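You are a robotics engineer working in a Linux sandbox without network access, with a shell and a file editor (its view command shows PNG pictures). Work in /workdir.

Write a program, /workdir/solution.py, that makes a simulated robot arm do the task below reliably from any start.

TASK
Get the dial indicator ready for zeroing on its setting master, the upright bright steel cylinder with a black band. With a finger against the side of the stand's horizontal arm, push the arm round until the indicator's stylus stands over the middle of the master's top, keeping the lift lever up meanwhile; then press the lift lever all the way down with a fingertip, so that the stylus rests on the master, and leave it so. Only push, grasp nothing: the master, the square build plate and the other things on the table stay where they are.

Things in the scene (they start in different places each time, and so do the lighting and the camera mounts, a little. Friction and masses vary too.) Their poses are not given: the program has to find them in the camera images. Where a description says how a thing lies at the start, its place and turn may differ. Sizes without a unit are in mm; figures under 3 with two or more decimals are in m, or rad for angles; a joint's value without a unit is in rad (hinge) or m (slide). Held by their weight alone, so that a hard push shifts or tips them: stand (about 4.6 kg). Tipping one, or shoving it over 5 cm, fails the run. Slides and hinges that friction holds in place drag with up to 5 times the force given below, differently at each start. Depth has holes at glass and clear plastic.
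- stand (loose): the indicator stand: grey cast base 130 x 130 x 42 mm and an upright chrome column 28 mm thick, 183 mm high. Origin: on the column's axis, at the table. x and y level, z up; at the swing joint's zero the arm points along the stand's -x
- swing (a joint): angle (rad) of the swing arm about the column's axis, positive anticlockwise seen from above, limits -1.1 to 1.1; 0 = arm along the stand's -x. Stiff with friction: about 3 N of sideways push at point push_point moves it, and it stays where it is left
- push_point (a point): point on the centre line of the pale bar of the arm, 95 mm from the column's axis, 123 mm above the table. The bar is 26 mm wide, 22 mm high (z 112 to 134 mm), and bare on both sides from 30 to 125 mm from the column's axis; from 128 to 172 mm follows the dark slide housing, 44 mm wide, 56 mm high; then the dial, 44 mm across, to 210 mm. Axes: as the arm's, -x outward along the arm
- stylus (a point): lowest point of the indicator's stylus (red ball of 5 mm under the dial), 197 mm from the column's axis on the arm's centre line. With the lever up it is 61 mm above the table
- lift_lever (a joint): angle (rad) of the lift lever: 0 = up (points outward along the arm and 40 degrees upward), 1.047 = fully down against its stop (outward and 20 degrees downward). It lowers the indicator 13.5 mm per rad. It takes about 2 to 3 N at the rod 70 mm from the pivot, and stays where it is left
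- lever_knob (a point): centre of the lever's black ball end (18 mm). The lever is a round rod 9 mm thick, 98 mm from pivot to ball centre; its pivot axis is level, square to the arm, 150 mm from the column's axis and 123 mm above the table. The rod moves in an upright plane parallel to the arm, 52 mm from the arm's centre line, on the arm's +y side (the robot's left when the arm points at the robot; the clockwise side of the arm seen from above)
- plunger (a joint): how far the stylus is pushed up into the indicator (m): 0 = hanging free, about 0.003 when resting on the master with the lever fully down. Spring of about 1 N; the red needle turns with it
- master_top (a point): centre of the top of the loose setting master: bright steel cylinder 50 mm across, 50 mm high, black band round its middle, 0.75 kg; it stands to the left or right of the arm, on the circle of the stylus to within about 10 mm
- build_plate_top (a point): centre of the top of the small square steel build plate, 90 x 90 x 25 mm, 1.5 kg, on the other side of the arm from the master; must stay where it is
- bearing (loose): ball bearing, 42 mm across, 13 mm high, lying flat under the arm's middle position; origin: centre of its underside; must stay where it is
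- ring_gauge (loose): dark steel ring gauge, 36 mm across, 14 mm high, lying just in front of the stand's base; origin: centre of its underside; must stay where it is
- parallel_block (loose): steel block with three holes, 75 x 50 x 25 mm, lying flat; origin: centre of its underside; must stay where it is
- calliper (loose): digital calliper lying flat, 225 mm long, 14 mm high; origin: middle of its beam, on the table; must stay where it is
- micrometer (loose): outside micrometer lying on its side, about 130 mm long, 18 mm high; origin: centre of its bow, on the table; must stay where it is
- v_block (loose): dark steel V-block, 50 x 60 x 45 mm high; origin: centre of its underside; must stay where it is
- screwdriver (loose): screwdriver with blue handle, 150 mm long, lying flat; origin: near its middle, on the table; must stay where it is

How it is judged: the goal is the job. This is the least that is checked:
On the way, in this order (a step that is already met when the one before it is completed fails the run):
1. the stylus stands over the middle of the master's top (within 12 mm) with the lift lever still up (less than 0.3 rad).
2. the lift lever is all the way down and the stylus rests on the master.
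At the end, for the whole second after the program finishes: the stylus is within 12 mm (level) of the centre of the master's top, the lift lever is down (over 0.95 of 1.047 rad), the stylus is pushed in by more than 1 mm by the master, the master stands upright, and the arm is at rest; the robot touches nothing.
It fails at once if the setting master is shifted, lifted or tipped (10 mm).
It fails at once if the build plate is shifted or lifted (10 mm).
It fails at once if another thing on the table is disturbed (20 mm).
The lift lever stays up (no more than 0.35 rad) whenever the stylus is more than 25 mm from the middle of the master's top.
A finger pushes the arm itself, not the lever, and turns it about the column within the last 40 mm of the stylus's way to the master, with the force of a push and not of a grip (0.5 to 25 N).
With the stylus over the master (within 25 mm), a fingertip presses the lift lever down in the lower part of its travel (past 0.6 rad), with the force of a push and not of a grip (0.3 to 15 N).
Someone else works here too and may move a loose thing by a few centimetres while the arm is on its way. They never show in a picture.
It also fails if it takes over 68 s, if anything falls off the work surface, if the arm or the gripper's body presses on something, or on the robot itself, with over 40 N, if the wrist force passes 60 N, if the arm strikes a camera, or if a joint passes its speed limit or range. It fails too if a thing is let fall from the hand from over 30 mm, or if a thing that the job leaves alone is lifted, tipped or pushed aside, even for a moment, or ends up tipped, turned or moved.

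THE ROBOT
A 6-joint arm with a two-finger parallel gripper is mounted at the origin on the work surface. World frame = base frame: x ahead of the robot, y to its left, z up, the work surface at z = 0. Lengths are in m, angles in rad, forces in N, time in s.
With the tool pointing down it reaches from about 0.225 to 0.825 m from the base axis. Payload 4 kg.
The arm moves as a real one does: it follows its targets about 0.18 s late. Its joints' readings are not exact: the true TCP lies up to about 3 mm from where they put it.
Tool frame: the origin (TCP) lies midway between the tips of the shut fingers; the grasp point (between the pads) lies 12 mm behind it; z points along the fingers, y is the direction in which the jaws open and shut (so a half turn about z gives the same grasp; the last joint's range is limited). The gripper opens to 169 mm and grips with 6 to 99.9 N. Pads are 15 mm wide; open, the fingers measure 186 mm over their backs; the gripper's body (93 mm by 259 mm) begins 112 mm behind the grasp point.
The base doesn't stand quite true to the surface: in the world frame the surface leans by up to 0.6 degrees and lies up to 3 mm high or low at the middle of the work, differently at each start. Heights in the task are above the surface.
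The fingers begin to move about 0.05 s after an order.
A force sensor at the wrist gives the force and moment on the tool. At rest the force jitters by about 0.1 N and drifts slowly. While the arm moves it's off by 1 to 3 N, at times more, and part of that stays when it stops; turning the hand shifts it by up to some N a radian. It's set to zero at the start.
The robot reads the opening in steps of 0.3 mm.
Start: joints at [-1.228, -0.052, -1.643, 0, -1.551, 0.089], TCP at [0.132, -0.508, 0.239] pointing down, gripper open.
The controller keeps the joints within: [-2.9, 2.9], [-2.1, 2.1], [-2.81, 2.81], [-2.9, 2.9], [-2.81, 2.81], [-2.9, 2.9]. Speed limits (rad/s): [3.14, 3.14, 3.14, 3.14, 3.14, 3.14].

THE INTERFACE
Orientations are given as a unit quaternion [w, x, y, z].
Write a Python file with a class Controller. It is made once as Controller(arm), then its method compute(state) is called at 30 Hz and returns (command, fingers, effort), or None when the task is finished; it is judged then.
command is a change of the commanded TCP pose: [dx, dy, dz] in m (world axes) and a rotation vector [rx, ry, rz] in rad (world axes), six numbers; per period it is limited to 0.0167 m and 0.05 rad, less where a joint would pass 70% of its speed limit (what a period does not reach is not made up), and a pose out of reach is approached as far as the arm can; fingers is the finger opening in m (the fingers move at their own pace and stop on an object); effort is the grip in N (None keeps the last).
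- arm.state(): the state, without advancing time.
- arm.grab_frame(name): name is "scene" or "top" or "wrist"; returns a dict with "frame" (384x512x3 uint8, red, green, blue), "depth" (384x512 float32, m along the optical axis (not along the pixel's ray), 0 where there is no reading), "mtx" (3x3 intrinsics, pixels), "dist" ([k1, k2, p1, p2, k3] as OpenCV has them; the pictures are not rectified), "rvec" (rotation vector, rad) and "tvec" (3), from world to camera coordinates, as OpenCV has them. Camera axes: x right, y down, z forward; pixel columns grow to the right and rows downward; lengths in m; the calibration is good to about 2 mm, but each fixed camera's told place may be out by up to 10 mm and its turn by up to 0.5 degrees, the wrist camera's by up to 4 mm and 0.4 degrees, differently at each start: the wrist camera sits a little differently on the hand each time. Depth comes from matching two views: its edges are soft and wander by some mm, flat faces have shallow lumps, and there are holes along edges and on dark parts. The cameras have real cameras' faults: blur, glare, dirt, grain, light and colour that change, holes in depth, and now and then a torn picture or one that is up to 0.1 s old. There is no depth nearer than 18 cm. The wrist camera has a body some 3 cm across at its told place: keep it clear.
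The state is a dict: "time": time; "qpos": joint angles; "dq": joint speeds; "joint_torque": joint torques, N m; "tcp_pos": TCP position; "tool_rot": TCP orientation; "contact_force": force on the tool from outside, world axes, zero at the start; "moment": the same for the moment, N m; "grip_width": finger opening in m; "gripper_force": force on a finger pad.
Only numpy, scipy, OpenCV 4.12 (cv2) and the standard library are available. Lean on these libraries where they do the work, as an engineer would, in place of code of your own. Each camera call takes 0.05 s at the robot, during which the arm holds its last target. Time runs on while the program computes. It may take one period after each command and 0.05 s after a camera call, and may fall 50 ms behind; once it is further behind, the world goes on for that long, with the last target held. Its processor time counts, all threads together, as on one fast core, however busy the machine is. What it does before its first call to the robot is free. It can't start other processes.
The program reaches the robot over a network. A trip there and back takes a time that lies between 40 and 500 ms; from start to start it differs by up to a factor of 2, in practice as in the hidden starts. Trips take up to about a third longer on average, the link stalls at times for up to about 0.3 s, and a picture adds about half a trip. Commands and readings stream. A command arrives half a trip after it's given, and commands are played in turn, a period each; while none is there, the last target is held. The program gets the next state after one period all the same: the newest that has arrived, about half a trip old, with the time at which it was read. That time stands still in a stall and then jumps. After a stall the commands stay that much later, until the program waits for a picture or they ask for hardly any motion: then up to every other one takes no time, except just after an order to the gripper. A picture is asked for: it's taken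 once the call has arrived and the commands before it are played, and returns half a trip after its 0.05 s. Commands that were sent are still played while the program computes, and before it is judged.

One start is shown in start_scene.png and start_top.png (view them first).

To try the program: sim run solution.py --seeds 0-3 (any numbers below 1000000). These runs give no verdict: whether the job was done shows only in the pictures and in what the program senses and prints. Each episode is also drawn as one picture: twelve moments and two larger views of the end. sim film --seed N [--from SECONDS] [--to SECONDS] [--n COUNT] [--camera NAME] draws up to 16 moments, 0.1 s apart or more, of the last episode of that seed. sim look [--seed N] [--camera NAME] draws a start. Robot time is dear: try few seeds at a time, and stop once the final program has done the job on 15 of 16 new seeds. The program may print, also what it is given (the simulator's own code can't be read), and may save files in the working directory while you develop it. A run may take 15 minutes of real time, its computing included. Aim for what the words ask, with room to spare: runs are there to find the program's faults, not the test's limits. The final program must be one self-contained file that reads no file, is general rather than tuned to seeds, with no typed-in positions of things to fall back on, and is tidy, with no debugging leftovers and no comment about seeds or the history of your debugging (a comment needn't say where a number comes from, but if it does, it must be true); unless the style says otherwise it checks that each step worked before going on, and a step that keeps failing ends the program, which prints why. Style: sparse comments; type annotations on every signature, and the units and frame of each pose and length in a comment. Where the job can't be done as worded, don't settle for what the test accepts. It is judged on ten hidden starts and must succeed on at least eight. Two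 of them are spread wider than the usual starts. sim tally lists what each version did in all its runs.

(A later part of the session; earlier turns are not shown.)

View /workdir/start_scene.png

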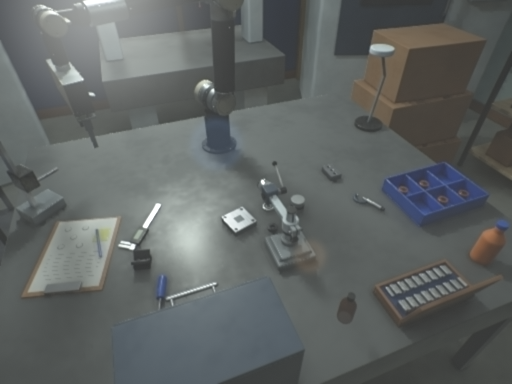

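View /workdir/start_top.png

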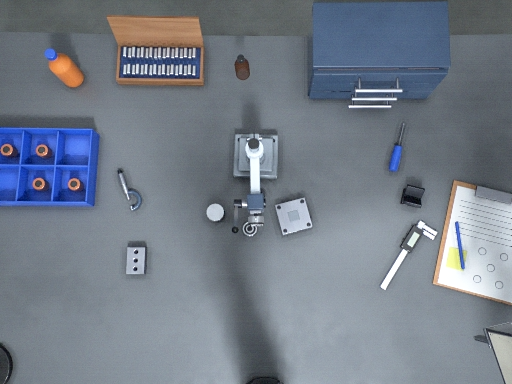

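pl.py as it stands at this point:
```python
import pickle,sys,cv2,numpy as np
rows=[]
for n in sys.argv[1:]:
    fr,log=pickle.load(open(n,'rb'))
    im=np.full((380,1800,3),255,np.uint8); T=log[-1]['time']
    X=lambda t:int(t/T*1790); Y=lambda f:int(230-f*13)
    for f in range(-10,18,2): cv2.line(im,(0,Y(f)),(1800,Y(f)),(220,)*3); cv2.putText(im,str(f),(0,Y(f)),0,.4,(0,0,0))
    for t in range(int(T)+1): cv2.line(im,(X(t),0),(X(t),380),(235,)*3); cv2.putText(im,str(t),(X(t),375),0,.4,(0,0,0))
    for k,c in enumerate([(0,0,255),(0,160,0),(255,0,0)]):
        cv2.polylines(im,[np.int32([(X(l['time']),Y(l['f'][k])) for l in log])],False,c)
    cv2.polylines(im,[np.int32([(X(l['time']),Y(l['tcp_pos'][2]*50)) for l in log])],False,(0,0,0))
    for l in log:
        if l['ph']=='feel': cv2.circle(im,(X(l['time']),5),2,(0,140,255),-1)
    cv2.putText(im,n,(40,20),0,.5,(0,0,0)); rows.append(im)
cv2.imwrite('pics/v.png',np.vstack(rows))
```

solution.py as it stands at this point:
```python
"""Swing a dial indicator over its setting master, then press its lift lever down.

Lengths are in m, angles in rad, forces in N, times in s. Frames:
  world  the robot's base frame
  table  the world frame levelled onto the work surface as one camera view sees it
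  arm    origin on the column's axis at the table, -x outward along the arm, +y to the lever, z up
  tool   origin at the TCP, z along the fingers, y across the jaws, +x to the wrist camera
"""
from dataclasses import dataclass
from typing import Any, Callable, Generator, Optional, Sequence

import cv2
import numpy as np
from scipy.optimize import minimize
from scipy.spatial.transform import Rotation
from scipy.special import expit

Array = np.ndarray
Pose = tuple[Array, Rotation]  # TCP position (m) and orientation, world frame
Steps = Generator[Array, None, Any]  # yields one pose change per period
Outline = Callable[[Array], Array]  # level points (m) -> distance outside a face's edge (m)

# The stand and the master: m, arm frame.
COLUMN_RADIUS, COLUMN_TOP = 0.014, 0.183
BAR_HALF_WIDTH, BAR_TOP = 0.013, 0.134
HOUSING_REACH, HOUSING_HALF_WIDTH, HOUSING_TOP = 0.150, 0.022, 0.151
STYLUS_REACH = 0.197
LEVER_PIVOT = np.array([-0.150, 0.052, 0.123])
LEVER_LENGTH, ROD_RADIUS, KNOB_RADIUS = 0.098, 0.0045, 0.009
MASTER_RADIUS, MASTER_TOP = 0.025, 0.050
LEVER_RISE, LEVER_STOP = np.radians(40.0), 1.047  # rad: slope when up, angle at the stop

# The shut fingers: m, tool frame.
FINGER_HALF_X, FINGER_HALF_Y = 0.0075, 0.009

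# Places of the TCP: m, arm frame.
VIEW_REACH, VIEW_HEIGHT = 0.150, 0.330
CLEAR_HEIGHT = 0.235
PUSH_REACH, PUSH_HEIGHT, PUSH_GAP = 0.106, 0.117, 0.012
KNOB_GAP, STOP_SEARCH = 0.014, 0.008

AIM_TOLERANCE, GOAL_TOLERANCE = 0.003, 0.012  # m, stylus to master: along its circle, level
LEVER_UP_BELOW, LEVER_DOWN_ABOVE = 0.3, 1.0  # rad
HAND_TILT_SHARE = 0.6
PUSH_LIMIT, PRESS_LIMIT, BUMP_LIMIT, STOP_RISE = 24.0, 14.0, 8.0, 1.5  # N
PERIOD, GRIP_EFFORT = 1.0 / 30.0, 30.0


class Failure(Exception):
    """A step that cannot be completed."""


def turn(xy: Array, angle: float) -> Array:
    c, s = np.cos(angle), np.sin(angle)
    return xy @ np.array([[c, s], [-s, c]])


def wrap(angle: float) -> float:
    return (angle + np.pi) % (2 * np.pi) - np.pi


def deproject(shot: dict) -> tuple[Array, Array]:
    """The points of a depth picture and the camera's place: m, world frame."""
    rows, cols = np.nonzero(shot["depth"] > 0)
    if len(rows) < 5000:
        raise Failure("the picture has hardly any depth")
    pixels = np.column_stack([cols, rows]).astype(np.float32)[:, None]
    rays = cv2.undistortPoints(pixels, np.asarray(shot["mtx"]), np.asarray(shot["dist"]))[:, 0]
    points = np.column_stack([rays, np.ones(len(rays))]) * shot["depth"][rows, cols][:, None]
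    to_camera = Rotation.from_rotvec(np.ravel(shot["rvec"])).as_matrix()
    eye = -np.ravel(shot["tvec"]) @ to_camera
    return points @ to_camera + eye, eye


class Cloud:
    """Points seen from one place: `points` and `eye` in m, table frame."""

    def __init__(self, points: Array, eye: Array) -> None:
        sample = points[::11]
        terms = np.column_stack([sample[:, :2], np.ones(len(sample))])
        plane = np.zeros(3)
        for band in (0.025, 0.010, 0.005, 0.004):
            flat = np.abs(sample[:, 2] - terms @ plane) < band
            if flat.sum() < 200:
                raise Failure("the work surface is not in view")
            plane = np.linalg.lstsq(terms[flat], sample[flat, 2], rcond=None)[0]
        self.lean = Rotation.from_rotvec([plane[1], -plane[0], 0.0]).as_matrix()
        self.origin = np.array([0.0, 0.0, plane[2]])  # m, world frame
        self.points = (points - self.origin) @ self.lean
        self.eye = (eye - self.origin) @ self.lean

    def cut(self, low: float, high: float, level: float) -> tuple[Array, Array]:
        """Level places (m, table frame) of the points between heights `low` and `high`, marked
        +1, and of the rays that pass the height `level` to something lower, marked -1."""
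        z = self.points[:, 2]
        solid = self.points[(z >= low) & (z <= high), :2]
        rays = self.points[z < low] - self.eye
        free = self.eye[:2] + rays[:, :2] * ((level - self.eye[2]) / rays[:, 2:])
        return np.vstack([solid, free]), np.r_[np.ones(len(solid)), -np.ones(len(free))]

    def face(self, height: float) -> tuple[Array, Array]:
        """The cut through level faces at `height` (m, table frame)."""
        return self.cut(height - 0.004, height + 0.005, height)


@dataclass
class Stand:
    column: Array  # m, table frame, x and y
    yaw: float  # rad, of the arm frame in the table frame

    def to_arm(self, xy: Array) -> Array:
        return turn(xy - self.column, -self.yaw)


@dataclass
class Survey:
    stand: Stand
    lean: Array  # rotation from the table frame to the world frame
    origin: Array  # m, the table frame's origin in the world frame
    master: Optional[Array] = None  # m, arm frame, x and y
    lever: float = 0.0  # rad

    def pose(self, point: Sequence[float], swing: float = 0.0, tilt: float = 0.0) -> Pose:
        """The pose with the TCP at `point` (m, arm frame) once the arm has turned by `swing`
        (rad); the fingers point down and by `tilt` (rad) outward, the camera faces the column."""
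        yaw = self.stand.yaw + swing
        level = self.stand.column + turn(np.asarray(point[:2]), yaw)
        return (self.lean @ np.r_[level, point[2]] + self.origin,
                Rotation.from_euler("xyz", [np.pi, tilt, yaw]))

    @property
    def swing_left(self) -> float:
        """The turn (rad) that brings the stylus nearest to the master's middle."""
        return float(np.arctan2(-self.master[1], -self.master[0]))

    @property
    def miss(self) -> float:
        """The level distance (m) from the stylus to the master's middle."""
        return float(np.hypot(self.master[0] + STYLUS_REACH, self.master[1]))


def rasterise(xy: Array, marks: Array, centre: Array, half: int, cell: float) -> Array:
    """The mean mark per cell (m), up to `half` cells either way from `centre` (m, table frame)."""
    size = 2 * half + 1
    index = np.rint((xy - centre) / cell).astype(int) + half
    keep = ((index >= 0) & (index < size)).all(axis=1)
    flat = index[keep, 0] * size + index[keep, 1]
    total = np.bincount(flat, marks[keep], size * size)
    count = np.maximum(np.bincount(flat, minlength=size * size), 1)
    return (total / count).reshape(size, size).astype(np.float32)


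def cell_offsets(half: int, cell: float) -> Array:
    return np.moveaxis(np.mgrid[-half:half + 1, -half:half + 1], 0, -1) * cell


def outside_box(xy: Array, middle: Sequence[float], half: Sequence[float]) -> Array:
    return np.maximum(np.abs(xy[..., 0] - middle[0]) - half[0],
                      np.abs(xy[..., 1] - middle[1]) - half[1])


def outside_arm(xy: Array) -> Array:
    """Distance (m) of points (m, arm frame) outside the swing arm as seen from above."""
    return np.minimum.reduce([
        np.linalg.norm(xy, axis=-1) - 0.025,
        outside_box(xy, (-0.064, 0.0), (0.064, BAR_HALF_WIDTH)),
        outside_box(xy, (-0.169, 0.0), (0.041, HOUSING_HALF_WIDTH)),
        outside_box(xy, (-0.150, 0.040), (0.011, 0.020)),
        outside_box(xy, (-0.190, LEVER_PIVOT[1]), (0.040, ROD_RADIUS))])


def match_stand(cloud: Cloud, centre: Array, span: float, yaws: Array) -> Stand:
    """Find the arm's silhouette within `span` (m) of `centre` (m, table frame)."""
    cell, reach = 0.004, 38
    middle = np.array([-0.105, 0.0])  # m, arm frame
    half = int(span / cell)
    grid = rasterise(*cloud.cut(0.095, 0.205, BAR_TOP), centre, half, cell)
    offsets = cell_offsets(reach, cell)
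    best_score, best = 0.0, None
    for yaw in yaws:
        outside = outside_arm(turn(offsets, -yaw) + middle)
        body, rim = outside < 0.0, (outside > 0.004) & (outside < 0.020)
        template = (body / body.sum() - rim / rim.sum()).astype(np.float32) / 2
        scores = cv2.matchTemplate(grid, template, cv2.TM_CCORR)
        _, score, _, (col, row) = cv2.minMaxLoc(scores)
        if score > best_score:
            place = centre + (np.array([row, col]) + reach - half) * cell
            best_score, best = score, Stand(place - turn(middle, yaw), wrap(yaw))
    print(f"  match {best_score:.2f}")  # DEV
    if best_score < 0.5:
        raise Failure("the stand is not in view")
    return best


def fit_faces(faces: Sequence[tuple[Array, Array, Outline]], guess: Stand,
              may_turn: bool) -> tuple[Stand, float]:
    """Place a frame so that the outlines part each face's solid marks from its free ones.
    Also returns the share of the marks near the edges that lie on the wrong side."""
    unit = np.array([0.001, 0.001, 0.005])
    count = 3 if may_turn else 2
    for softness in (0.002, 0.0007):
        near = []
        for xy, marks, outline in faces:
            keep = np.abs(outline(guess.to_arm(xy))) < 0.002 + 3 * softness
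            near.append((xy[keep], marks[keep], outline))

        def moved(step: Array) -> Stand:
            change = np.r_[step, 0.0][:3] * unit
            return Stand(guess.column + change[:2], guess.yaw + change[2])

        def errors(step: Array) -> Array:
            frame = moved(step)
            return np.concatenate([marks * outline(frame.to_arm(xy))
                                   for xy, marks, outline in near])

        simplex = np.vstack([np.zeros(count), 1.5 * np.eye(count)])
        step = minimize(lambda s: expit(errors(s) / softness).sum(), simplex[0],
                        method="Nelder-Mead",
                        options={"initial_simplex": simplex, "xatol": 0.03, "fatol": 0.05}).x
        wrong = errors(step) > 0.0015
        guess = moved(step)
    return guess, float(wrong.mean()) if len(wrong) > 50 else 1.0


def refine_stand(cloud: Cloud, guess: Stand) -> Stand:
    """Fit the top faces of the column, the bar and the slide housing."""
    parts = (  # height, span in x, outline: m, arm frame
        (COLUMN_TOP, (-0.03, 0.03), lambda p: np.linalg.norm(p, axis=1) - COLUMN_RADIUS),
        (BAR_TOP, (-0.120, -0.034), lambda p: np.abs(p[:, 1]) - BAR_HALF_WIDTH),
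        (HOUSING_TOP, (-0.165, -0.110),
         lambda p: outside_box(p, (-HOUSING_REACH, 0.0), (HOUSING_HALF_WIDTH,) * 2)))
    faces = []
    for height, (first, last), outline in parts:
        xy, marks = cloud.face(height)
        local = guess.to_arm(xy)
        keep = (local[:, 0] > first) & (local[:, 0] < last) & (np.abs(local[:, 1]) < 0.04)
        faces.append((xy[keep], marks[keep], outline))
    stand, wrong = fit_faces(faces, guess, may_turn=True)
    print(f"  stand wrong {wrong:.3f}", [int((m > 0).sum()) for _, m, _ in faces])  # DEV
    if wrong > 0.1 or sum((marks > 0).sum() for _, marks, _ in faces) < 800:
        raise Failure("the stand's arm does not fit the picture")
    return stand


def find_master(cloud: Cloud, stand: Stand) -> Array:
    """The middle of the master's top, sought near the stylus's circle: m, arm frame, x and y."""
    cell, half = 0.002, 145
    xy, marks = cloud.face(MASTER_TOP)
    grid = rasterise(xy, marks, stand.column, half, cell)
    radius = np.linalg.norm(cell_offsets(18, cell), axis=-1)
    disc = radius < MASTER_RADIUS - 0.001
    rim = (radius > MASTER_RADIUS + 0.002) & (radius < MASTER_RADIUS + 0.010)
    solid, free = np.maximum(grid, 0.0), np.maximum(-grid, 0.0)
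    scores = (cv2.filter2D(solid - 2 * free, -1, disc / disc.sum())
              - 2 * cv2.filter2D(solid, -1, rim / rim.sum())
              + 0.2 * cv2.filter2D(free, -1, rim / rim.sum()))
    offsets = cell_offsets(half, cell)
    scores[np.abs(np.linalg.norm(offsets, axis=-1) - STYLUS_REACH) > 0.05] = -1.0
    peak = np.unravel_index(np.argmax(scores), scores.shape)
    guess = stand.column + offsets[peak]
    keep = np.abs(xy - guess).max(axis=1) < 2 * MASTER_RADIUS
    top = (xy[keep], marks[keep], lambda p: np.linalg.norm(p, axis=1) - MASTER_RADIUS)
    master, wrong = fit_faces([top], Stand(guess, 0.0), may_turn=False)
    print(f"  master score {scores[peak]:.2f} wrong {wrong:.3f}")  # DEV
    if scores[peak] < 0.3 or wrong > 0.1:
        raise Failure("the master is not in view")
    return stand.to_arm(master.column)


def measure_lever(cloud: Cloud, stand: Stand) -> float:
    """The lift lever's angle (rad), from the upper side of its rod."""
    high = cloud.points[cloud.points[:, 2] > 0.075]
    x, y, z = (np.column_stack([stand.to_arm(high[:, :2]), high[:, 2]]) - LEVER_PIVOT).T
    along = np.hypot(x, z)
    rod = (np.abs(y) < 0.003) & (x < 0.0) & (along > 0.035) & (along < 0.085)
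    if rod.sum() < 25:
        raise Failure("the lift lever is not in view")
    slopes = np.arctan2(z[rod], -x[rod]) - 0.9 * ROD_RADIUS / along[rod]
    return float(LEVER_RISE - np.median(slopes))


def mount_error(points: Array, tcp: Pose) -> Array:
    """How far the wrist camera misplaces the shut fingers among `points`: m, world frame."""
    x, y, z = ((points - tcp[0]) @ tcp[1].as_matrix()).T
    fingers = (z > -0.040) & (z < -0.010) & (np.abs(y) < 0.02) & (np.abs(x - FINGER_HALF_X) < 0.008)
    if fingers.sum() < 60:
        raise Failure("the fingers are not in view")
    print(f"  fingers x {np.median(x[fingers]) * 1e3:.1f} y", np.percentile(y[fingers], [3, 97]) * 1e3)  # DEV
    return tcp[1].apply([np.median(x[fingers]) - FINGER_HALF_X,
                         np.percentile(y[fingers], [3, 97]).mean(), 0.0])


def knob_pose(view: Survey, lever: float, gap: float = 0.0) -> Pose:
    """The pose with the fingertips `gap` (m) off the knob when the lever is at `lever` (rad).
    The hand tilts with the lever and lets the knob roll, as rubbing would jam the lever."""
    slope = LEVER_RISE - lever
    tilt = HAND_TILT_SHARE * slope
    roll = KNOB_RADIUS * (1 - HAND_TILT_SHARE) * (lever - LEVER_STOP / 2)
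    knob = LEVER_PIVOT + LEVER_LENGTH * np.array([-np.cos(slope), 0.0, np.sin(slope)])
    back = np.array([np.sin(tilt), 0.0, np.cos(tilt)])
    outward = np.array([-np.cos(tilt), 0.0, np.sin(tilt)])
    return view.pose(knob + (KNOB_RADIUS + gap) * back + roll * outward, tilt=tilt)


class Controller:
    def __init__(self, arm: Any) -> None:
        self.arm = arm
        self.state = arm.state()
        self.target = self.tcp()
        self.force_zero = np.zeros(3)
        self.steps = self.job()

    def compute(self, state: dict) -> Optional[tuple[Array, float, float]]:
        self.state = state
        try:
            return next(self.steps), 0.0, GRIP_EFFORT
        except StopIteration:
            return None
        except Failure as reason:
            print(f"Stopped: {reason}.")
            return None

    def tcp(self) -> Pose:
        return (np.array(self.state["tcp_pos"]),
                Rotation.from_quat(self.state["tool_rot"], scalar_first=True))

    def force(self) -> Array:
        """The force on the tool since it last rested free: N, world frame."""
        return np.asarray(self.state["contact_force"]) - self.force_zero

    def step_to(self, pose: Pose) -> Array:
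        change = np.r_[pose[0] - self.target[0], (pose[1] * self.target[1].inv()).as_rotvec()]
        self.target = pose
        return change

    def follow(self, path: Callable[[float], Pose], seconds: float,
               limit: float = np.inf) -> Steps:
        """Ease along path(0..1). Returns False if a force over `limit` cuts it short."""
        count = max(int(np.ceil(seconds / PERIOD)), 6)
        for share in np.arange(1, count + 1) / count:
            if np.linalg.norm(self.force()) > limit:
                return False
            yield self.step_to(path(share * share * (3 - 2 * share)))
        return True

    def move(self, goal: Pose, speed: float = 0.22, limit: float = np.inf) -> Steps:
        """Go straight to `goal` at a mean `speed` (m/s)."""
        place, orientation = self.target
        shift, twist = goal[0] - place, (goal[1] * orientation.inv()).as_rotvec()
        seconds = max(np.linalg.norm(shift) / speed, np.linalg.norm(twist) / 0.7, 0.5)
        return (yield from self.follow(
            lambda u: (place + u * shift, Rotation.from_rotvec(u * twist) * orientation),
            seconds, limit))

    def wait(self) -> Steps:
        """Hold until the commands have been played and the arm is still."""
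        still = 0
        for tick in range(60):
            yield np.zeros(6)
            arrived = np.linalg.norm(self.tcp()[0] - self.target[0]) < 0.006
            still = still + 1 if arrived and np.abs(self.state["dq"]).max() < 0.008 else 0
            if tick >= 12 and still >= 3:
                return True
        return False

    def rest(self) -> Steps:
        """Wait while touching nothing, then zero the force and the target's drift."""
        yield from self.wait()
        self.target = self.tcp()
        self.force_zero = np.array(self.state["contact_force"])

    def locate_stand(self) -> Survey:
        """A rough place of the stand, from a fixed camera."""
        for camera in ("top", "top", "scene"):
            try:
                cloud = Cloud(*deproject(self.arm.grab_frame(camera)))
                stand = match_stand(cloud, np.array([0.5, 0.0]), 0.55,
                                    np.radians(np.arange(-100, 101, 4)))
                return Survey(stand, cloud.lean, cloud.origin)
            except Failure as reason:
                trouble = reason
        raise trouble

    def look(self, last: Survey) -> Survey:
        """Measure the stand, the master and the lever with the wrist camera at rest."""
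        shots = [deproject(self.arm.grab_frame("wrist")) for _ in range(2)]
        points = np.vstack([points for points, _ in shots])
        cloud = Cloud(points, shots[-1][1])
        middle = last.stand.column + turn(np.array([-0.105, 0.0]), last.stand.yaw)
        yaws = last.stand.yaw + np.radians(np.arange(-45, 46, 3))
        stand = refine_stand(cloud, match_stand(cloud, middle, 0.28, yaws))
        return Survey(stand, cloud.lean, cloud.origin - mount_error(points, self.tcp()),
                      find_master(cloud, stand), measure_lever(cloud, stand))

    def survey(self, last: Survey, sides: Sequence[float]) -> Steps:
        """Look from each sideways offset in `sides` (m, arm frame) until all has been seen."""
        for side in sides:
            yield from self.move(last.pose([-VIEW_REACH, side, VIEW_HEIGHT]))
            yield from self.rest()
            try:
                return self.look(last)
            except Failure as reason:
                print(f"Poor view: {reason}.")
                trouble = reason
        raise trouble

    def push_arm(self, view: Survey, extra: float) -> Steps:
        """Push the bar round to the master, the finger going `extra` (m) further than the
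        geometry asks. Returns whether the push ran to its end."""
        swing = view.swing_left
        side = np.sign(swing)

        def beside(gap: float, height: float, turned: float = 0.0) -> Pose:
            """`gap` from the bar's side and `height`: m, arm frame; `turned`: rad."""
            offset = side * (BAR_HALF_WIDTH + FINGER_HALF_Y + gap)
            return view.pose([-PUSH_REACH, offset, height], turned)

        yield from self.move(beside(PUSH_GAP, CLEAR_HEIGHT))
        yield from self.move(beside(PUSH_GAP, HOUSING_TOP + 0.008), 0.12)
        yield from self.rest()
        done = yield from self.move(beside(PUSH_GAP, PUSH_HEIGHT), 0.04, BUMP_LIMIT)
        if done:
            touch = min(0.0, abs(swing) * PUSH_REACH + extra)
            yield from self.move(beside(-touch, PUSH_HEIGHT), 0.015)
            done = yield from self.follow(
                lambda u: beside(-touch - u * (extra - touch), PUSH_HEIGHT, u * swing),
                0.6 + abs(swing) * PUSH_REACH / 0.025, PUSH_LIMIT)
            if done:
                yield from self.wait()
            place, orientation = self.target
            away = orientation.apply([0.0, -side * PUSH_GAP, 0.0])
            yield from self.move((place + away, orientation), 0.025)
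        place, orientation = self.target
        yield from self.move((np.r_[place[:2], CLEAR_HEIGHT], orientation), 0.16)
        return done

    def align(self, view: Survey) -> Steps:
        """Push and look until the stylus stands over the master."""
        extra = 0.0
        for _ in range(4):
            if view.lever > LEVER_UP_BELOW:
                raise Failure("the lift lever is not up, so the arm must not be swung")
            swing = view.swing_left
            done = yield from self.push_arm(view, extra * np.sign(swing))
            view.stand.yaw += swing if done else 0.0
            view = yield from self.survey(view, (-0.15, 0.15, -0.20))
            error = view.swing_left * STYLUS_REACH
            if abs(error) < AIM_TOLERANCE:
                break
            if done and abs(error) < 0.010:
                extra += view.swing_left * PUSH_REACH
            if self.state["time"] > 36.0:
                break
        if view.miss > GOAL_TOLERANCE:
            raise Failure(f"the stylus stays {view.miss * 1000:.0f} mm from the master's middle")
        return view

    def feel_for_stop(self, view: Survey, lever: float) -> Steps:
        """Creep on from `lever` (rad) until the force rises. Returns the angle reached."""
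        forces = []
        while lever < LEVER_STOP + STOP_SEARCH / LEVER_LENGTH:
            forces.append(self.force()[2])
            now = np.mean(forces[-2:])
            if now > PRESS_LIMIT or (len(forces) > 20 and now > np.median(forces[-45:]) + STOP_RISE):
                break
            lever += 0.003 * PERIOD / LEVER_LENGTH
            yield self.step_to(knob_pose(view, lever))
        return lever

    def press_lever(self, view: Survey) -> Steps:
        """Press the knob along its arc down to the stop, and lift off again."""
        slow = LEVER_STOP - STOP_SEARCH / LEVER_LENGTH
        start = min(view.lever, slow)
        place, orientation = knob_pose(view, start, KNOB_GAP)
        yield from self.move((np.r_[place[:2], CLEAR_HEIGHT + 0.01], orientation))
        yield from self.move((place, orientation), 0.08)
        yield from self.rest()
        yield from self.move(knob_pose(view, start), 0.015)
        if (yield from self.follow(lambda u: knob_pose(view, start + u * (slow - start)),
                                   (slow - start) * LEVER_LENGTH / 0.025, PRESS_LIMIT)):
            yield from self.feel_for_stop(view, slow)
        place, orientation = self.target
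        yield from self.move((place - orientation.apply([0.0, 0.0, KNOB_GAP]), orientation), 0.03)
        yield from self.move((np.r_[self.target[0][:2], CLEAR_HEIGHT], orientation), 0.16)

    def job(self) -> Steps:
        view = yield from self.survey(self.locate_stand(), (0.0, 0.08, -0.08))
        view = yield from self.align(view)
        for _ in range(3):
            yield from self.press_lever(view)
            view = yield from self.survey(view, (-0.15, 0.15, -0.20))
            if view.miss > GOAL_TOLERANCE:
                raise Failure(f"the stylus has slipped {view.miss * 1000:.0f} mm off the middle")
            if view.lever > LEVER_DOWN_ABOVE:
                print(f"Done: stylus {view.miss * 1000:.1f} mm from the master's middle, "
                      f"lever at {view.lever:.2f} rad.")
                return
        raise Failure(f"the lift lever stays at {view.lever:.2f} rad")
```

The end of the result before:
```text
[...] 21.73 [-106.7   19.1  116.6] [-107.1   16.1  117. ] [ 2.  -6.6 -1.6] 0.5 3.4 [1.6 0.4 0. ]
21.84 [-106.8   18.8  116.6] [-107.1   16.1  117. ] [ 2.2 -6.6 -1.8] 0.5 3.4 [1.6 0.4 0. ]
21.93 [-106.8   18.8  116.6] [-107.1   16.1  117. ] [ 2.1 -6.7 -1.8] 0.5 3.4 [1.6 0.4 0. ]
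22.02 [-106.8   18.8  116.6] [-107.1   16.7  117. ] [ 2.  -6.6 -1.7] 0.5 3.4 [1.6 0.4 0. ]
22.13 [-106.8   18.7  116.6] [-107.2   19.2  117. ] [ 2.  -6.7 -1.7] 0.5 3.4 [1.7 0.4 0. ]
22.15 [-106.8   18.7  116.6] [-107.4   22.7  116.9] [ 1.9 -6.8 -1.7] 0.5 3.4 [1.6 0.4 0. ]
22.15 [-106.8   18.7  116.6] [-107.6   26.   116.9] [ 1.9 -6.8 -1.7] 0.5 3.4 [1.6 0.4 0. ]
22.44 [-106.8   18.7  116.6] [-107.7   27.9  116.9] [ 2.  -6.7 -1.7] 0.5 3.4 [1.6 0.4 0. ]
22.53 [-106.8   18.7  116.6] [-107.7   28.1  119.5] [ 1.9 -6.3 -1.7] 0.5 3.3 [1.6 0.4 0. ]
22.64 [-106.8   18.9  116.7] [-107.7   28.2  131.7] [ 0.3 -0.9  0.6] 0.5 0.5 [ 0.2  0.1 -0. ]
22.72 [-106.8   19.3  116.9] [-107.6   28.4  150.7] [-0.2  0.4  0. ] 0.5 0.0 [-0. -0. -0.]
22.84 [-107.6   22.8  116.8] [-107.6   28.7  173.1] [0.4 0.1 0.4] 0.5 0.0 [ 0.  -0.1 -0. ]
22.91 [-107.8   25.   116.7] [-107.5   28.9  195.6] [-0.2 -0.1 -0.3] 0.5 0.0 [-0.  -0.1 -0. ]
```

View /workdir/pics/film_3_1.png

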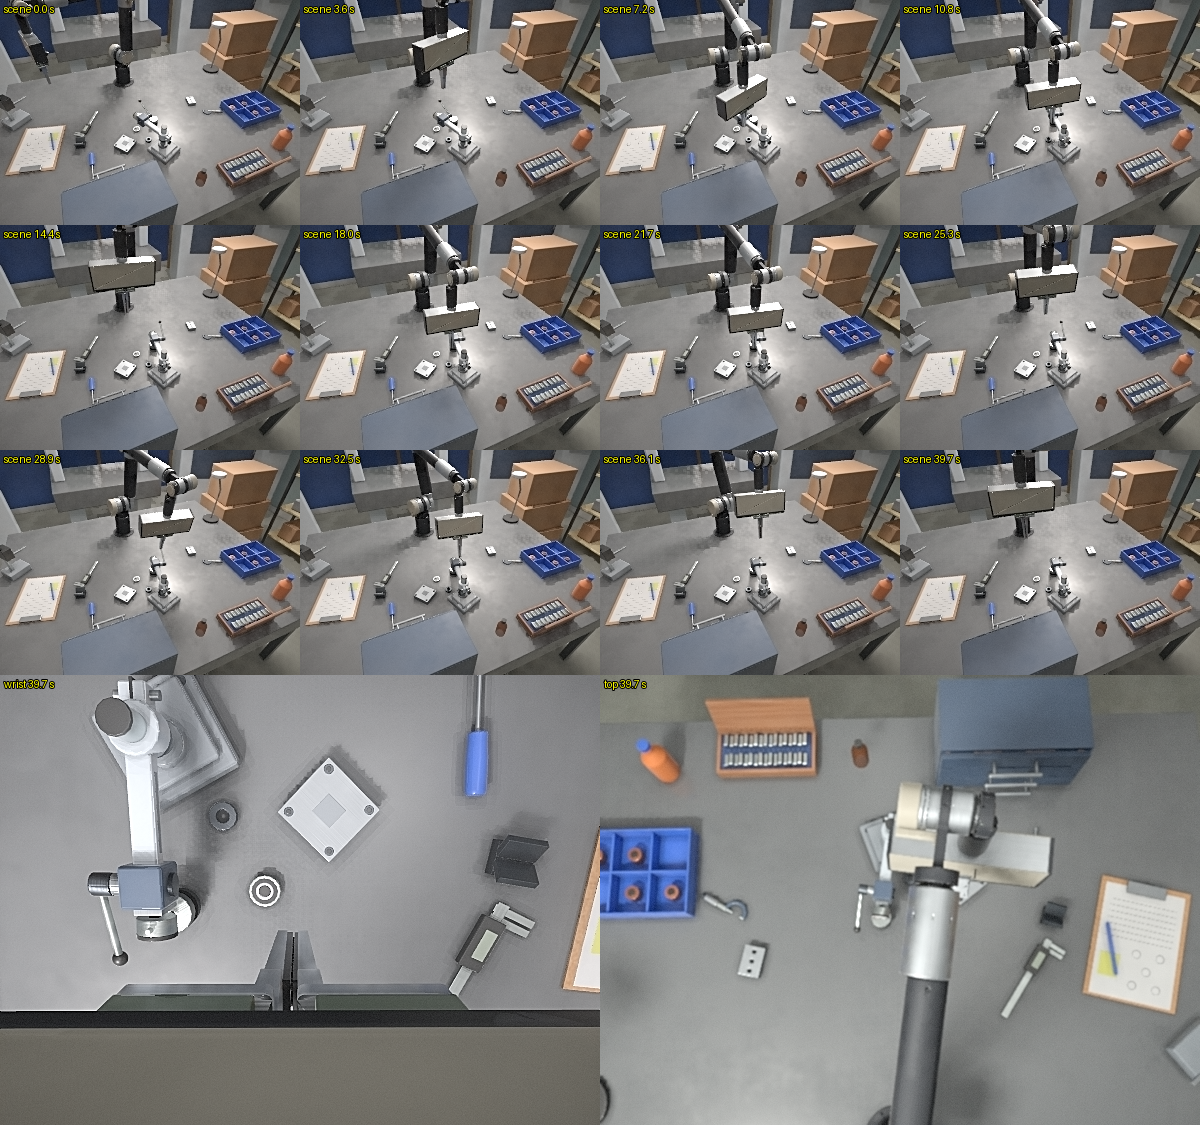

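```bash
cd /workdir; cat > ov.py <<'E'
import pickle,sys,cv2,numpy as np,solution as S
from scipy.spatial.transform import Rotation as R
rows=[]
for n in sys.argv[1:]:
    fr,log=pickle.load(open(n,'rb')); V=pickle.load(open(n+'v','rb')); W=[f for f in fr if f['name']=='wrist']
    t=[]
    for v in (V[0],V[1],V[-1]):
        f=[f for f in W if f['st']['time']>v[0]][:2]
        c=S.Cloud(np.vstack([S.deproject(g)[0] for g in f]),S.deproject(f[0])[1]); st=S.Stand(v[1],v[2])
        xy,m=c.face(.05); q=st.to_arm(xy)-v[5]; im=np.zeros((300,300,3),np.uint8)
        for p,k in zip(q[abs(q).max(1)<.05],m[abs(q).max(1)<.05]): cv2.circle(im,(int(150-p[1]*3000),int(150-p[0]*3000)),1,(0,255,0) if k>0 else (120,60,60),-1)
        cv2.circle(im,(150,150),75,(0,0,255)); cv2.drawMarker(im,(int(150+v[5][1]*3000),int(150+(v[5][0]+.197)*3000)),(255,255,255))
        w=c.lean@np.r_[v[1]+S.turn(v[5],v[2]),.05]+c.origin; g=f[0]
        u=cv2.projectPoints(w[None],np.array(g['rvec']),np.array(g['tvec']),np.array(g['mtx']),np.array(g['dist']))[0].ravel()
        t+= [im,cv2.resize(cv2.getRectSubPix(np.ascontiguousarray(g['frame'][...,::-1]),(100,100),tuple(map(float,u))),(300,300),interpolation=cv2.INTER_CUBIC)]
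    rows.append(np.hstack(t))
cv2.imwrite('pics/v.png',np.vstack(rows))
E
python3 ov.py data/run*.pkl
```

View /workdir/pics/v.png

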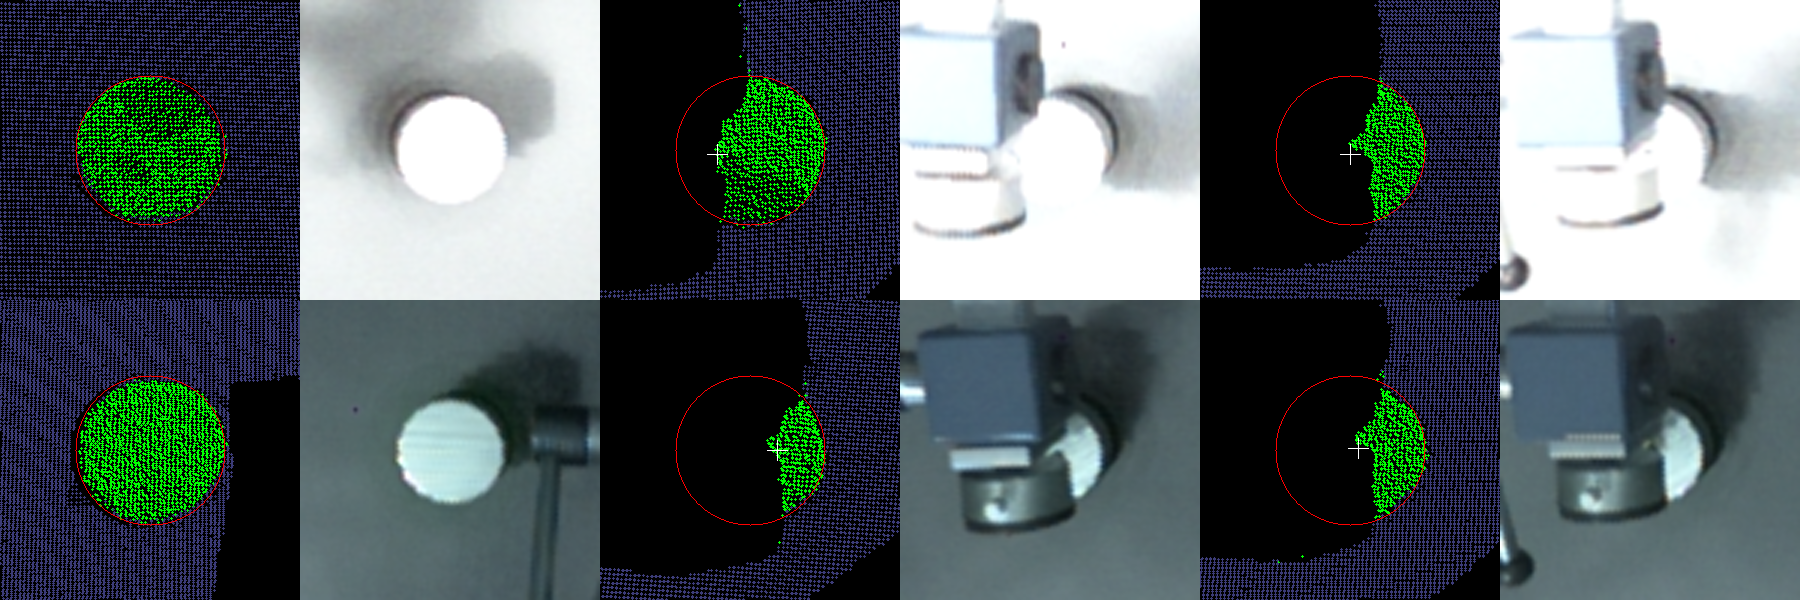

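```bash
cd /workdir; python3 - <<'E'
s=open('solution.py').read()
def rep(a,b):
    global s
    assert s.count(a)>=1,a
    s=s.replace(a,b)
rep("FINGER_HALF_X, FINGER_HALF_Y = 0.0075, 0.009","FINGER_HALF_X, FINGER_HALF_Y = 0.007, 0.0085")
rep("""CLEAR_HEIGHT = 0.235
""","""FIRST_VIEWS, CHECK_VIEWS = (0.0, 0.08, -0.08), (-0.18, -0.12, 0.14)  # y, tried in turn
CLEAR_HEIGHT, HOVER_HEIGHT = 0.235, 0.162
""")
rep("KNOB_GAP, STOP_SEARCH = 0.014, 0.008","KNOB_GAP, BEFORE_STOP, PAST_STOP = 0.014, 0.006, 0.013")
rep("LEVER_UP_BELOW, LEVER_DOWN_ABOVE = 0.3, 1.0 ","LEVER_UP_BELOW, LEVER_DOWN_ABOVE = 0.3, 1.02 ")
rep("24.0, 14.0, 8.0, 1.5  # N","24.0, 14.0, 8.0, 1.3  # N\nLAST_PUSH_TIME, LAST_PRESS_TIME = 36.0, 53.0  # s, the latest that a try may begin")
rep("scores[peak] < 0.3","scores[peak] < 0.25")
rep("(-0.15, 0.15, -0.20)","CHECK_VIEWS"); rep("(0.0, 0.08, -0.08))\n        view","FIRST_VIEWS)\n        view")
a=s.index("    def wait(self)"); b=s.index("    def rest(self)")
s=s[:a]+'''    def wait(self) -> Steps:
        """Hold until the commands have been played and the arm is still."""
        began, still = self.state["time"], 0
        for _ in range(75):
            yield np.zeros(6)
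            still = still + 1 if np.abs(self.state["dq"]).max() < 0.008 else 0
            if still >= 3 and self.state["time"] > began + 0.6:
                return

'''+s[b:]
a=s.index("    def push_arm(self"); b=s.index("    def feel_for_stop")
s=s[:a]+'''    def bar_in_place(self, view: Survey) -> bool:
        """Whether the wrist camera, just above the bar, still finds it where `view` has it."""
        points = Cloud(*deproject(self.arm.grab_frame("wrist"))).points
        points = points[(points[:, 2] > BAR_TOP - 0.008) & (points[:, 2] < HOUSING_TOP + 0.004)]
        x, y = view.stand.to_arm(points[:, :2]).T
        across = np.abs(y[(x > -0.118) & (x < -0.040) & (np.abs(y) < 0.08)])
        print("  bar", len(across), np.mean(across > BAR_HALF_WIDTH + 0.005))  # DEV
        return len(across) > 200 and np.mean(across > BAR_HALF_WIDTH + 0.005) < 0.06

    def press_on_to(self, goal: Pose, side: float) -> Steps:
        """Make up for the robot's give under load until the TCP itself is level with `goal`
        along the push. Returns False if the force limit ends it."""
        forward = goal[1].apply([0.0, side, 0.0])
        for _ in range(4):
            yield from self.wait()
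            short = (goal[0] - self.tcp()[0]) @ forward
            print(f"  short {short * 1e3:.1f}")  # DEV
            if short < 0.0007:
                break
            ahead = self.target[0] + min(short, 0.010) * forward
            if not (yield from self.move((ahead, goal[1]), 0.012, PUSH_LIMIT)):
                return False
        return True

    def push_arm(self, view: Survey, swing: float) -> Steps:
        """Push the bar round by `swing` (rad). Returns whether the push ran to its end."""
        side = np.sign(swing)

        def beside(gap: float, height: float, turned: float = 0.0) -> Pose:
            """`gap` from the bar's side and `height`: m, arm frame; `turned`: rad."""
            offset = side * (BAR_HALF_WIDTH + FINGER_HALF_Y + gap)
            return view.pose([-PUSH_REACH, offset, height], turned)

        yield from self.move(beside(PUSH_GAP, CLEAR_HEIGHT))
        yield from self.move(beside(PUSH_GAP, HOVER_HEIGHT), 0.12)
        yield from self.rest()
        done = self.bar_in_place(view) and (
            yield from self.move(beside(PUSH_GAP, PUSH_HEIGHT), 0.05, BUMP_LIMIT))
        if done:
            yield from self.move(beside(0.0, PUSH_HEIGHT), 0.018)
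            done = yield from self.follow(lambda u: beside(0.0, PUSH_HEIGHT, u * swing),
                                          0.5 + abs(swing) * PUSH_REACH / 0.025, PUSH_LIMIT)
            done = done and (yield from self.press_on_to(beside(0.0, PUSH_HEIGHT, swing), side))
            place, orientation = self.tcp()[0], self.target[1]
            yield from self.move((place - orientation.apply([0.0, side * PUSH_GAP, 0.0]),
                                  orientation), 0.03)
        yield from self.rise()
        return done

    def rise(self) -> Steps:
        place, orientation = self.target
        yield from self.move((np.r_[place[:2], CLEAR_HEIGHT], orientation), 0.15)

    def align(self, view: Survey) -> Steps:
        """Push and look until the stylus stands over the master."""
        shortfall = 0.0  # rad, what the last push lacked for reasons the robot cannot feel
        while abs(view.swing_left) * STYLUS_REACH > AIM_TOLERANCE:
            if self.state["time"] > LAST_PUSH_TIME:
                break
            if view.lever > LEVER_UP_BELOW:
                raise Failure("the lift lever is not up, so the arm must not be swung")
            swing = view.swing_left + (shortfall if shortfall * view.swing_left > 0 else 0.0)
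            done = yield from self.push_arm(view, swing)
            if done:
                view.stand.yaw += view.swing_left
            view = yield from self.survey(view, CHECK_VIEWS)
            near = done and abs(view.swing_left) * STYLUS_REACH < 0.008
            shortfall = view.swing_left / 2 if near else 0.0
        if view.miss > GOAL_TOLERANCE:
            raise Failure(f"the stylus stays {view.miss * 1000:.0f} mm from the master's middle")
        return view

'''+s[b:]
rep("LEVER_STOP + STOP_SEARCH","LEVER_STOP + PAST_STOP"); rep("LEVER_STOP - STOP_SEARCH","LEVER_STOP - BEFORE_STOP")
rep("lever += 0.003 * PERIOD","lever += 0.0022 * PERIOD")
rep("        yield from self.move((np.r_[self.target[0][:2], CLEAR_HEIGHT], orientation), 0.16)\n","        yield from self.rise()\n")
rep("        for _ in range(3):\n            yield from self.press_lever","        while self.state[\"time\"] < LAST_PRESS_TIME:\n            yield from self.press_lever")
open('solution.py','w').write(s)
E
mkdir -p old; mv data/run* old; cat solution.py devtail.py > dev.py; sim run dev.py --seeds 2-5;  python3 pl.py data/run*.pkl
```

View /workdir/pics/v.png

```text
seed 2: ran (31.71 s, 0.7 s of it while the program computed)
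  peaks (forces smoothed over 0.04 s; joint_speed as a share of its limit): {'wrist_N': 7.23, 'joint_speed': 0.37}
  printed:
      match 0.84
    top [717.  91.] 0.07
      match 0.76
      stand wrong 0.013 [1561, 3126, 1882]
      fingers x 5.2 y [-8.69210227  8.82977537]
      master score 1.13 wrong 0.030
    t 4.3 col [707.   92.3] yaw 0.080 master_w [544.7 -24.7] rad 3.1 tan 107.3 lever 0.084
      bar 3816 0.0018343815513626835
      short 3.4
      short 0.3
      match 0.78
      stand wrong 0.003 [2011, 3700, 2464]
      fingers x 5.0 y [-8.53596319  9.19386477]
      master score 0.68 wrong 0.005
    t 16.4 col [709.6  90. ] yaw 0.618 master_w [548.3 -25.2] rad 1.2 tan 0.5 lever 0.081
    feel 1.0426462585033993
      match 0.80
      stand wrong 0.003 [2017, 3751, 2420]
      fingers x 5.2 y [-8.63006779  8.67625344]
      master score 0.58 wrong 0.005
    t 29.8 col [709.6  89.9] yaw 0.617 master_w [548.2 -25.5] rad 1.4 tan 0.7 lever 1.051
    Done: stylus 1.6 mm from the master's middle, lever at 1.05 rad.
    data/run_706_92.pkl
    push max 8.0; press max 7.3; feel max 3.8; 
seed 3: ran (33.28 s, 0.68 s of it while the program computed)
  peaks (forces smoothed over 0.04 s; joint_speed as a share of its limit): {'wrist_N': 7.81, 'joint_speed': 0.36}
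  printed:
      match 0.88
    top [669.  69.] 0.28
      match 0.74
      stand wrong 0.004 [1692, 3284, 2016]
      fingers x 8.2 y [-9.40142808  8.23652375]
      master score 1.15 wrong 0.016
    t 3.9 col [664.4  76.5] yaw 0.272 master_w [522.9 -61.4] rad 0.6 tan 98.7 lever 0.019
      bar 3849 0.0020784619381657575
      short 3.5
      short 0.1
      match 0.78
      stand wrong 0.005 [2024, 3800, 2582]
      fingers x 7.4 y [-8.703191    8.38716713]
      master score 0.76 wrong 0.002
    t 15.9 col [665.2  74.5] yaw 0.751 master_w [523.5 -61.7] rad -0.5 tan 3.0 lever 0.020
    feel 1.0815578231292482
      match 0.79
      stand wrong 0.004 [2025, 3754, 2631]
      fingers x 7.9 y [-9.16761878  8.44612317]
      master score 0.67 wrong 0.005
    t 31.3 col [665.1  74.4] yaw 0.750 master_w [523.9 -62.4] rad -0.4 tan 3.8 lever 1.060
    Done: stylus 3.8 mm from the master's middle, lever at 1.06 rad.
    data/run_664_76.pkl
    push max 7.8; press max 5.7; feel max 3.7; 
seed 4: ran (29.46 s, 0.64 s of it while the program computed)
  peaks (forces smoothed over 0.04 s; joint_speed as a share of its limit): {'wrist_N': 5.39, 'joint_speed': 0.47}
  printed:
      match 0.85
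    top [739.  -6.] 0.21
      match 0.76
      stand wrong 0.006 [1768, 3438, 2209]
      fingers x 8.9 y [-9.46911366  8.38670132]
      master score 1.16 wrong 0.009
    t 3.9 col [747.4  -6.6] yaw 0.202 master_w [ 595.8 -137.2] rad 3.1 tan 100.3 lever 0.019
      bar 3848 0.0010395010395010396
      short -0.1
      match 0.76
      stand wrong 0.002 [1954, 3740, 2547]
      fingers x 9.3 y [-9.82766231  8.314057  ]
      master score 0.74 wrong 0.008
    t 14.7 col [746.9  -8.4] yaw 0.697 master_w [ 595.1 -138.6] rad 3.1 tan 2.4 lever 0.019
    feel 1.027680272108842
      match 0.79
      stand wrong 0.002 [1994, 3732, 2438]
      fingers x 8.9 y [-9.43095944  8.72903483]
      master score 0.65 wrong 0.000
    t 27.6 col [746.8  -8.5] yaw 0.696 master_w [ 595.5 -138.4] rad 2.5 tan 2.6 lever 1.057
    Done: stylus 3.6 mm from the master's middle, lever at 1.06 rad.
    data/run_747_-6.pkl
    push max 5.5; press max 5.9; feel max 3.4; 
seed 5: ran (32.41 s, 0.66 s of it while the program computed)
  peaks (forces smoothed over 0.04 s; joint_speed as a share of its limit): {'wrist_N': 7.82, 'joint_speed': 0.5}
  printed:
      match 0.81
    top [707.  88.] 0.35
      match 0.73
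      stand wrong 0.012 [1745, 3354, 2034]
      fingers x 11.2 y [-8.48890015  9.21140642]
      master score 1.17 wrong 0.009
    t 4.1 col [709.5  93.6] yaw 0.364 master_w [618.  -86.6] rad 5.1 tan 145.2 lever 0.005
      bar 3900 0.0005128205128205128
      short 3.4
      short 0.0
      match 0.77
      stand wrong 0.007 [2045, 3799, 2514]
      fingers x 11.1 y [-8.36230833  9.20877851]
      master score 0.74 wrong 0.000
    t 17.0 col [710.   95.5] yaw 1.087 master_w [618.4 -83. ] rad 3.6 tan 1.9 lever 0.018
    feel 1.0396530612244879
      match 0.78
      stand wrong 0.009 [2065, 3844, 2267]
      fingers x 11.2 y [-8.4348804   9.36063185]
      master score 0.65 wrong 0.000
    t 30.4 col [710.1  95.6] yaw 1.086 master_w [618.4 -82.9] rad 3.7 tan 1.9 lever 1.054
    Done: stylus 4.1 mm from the master's middle, lever at 1.05 rad.
    data/run_709_93.pkl
    push max 8.1; press max 4.8; feel max 3.0; 
seed 2 drawn, picture: /workdir/pics/film_7_2.png
seed 3 drawn, picture: /workdir/pics/film_7_3.png
seed 4 drawn, picture: /workdir/pics/film_7_4.png
seed 5 drawn, picture: /workdir/pics/film_7_5.png
4 run
```

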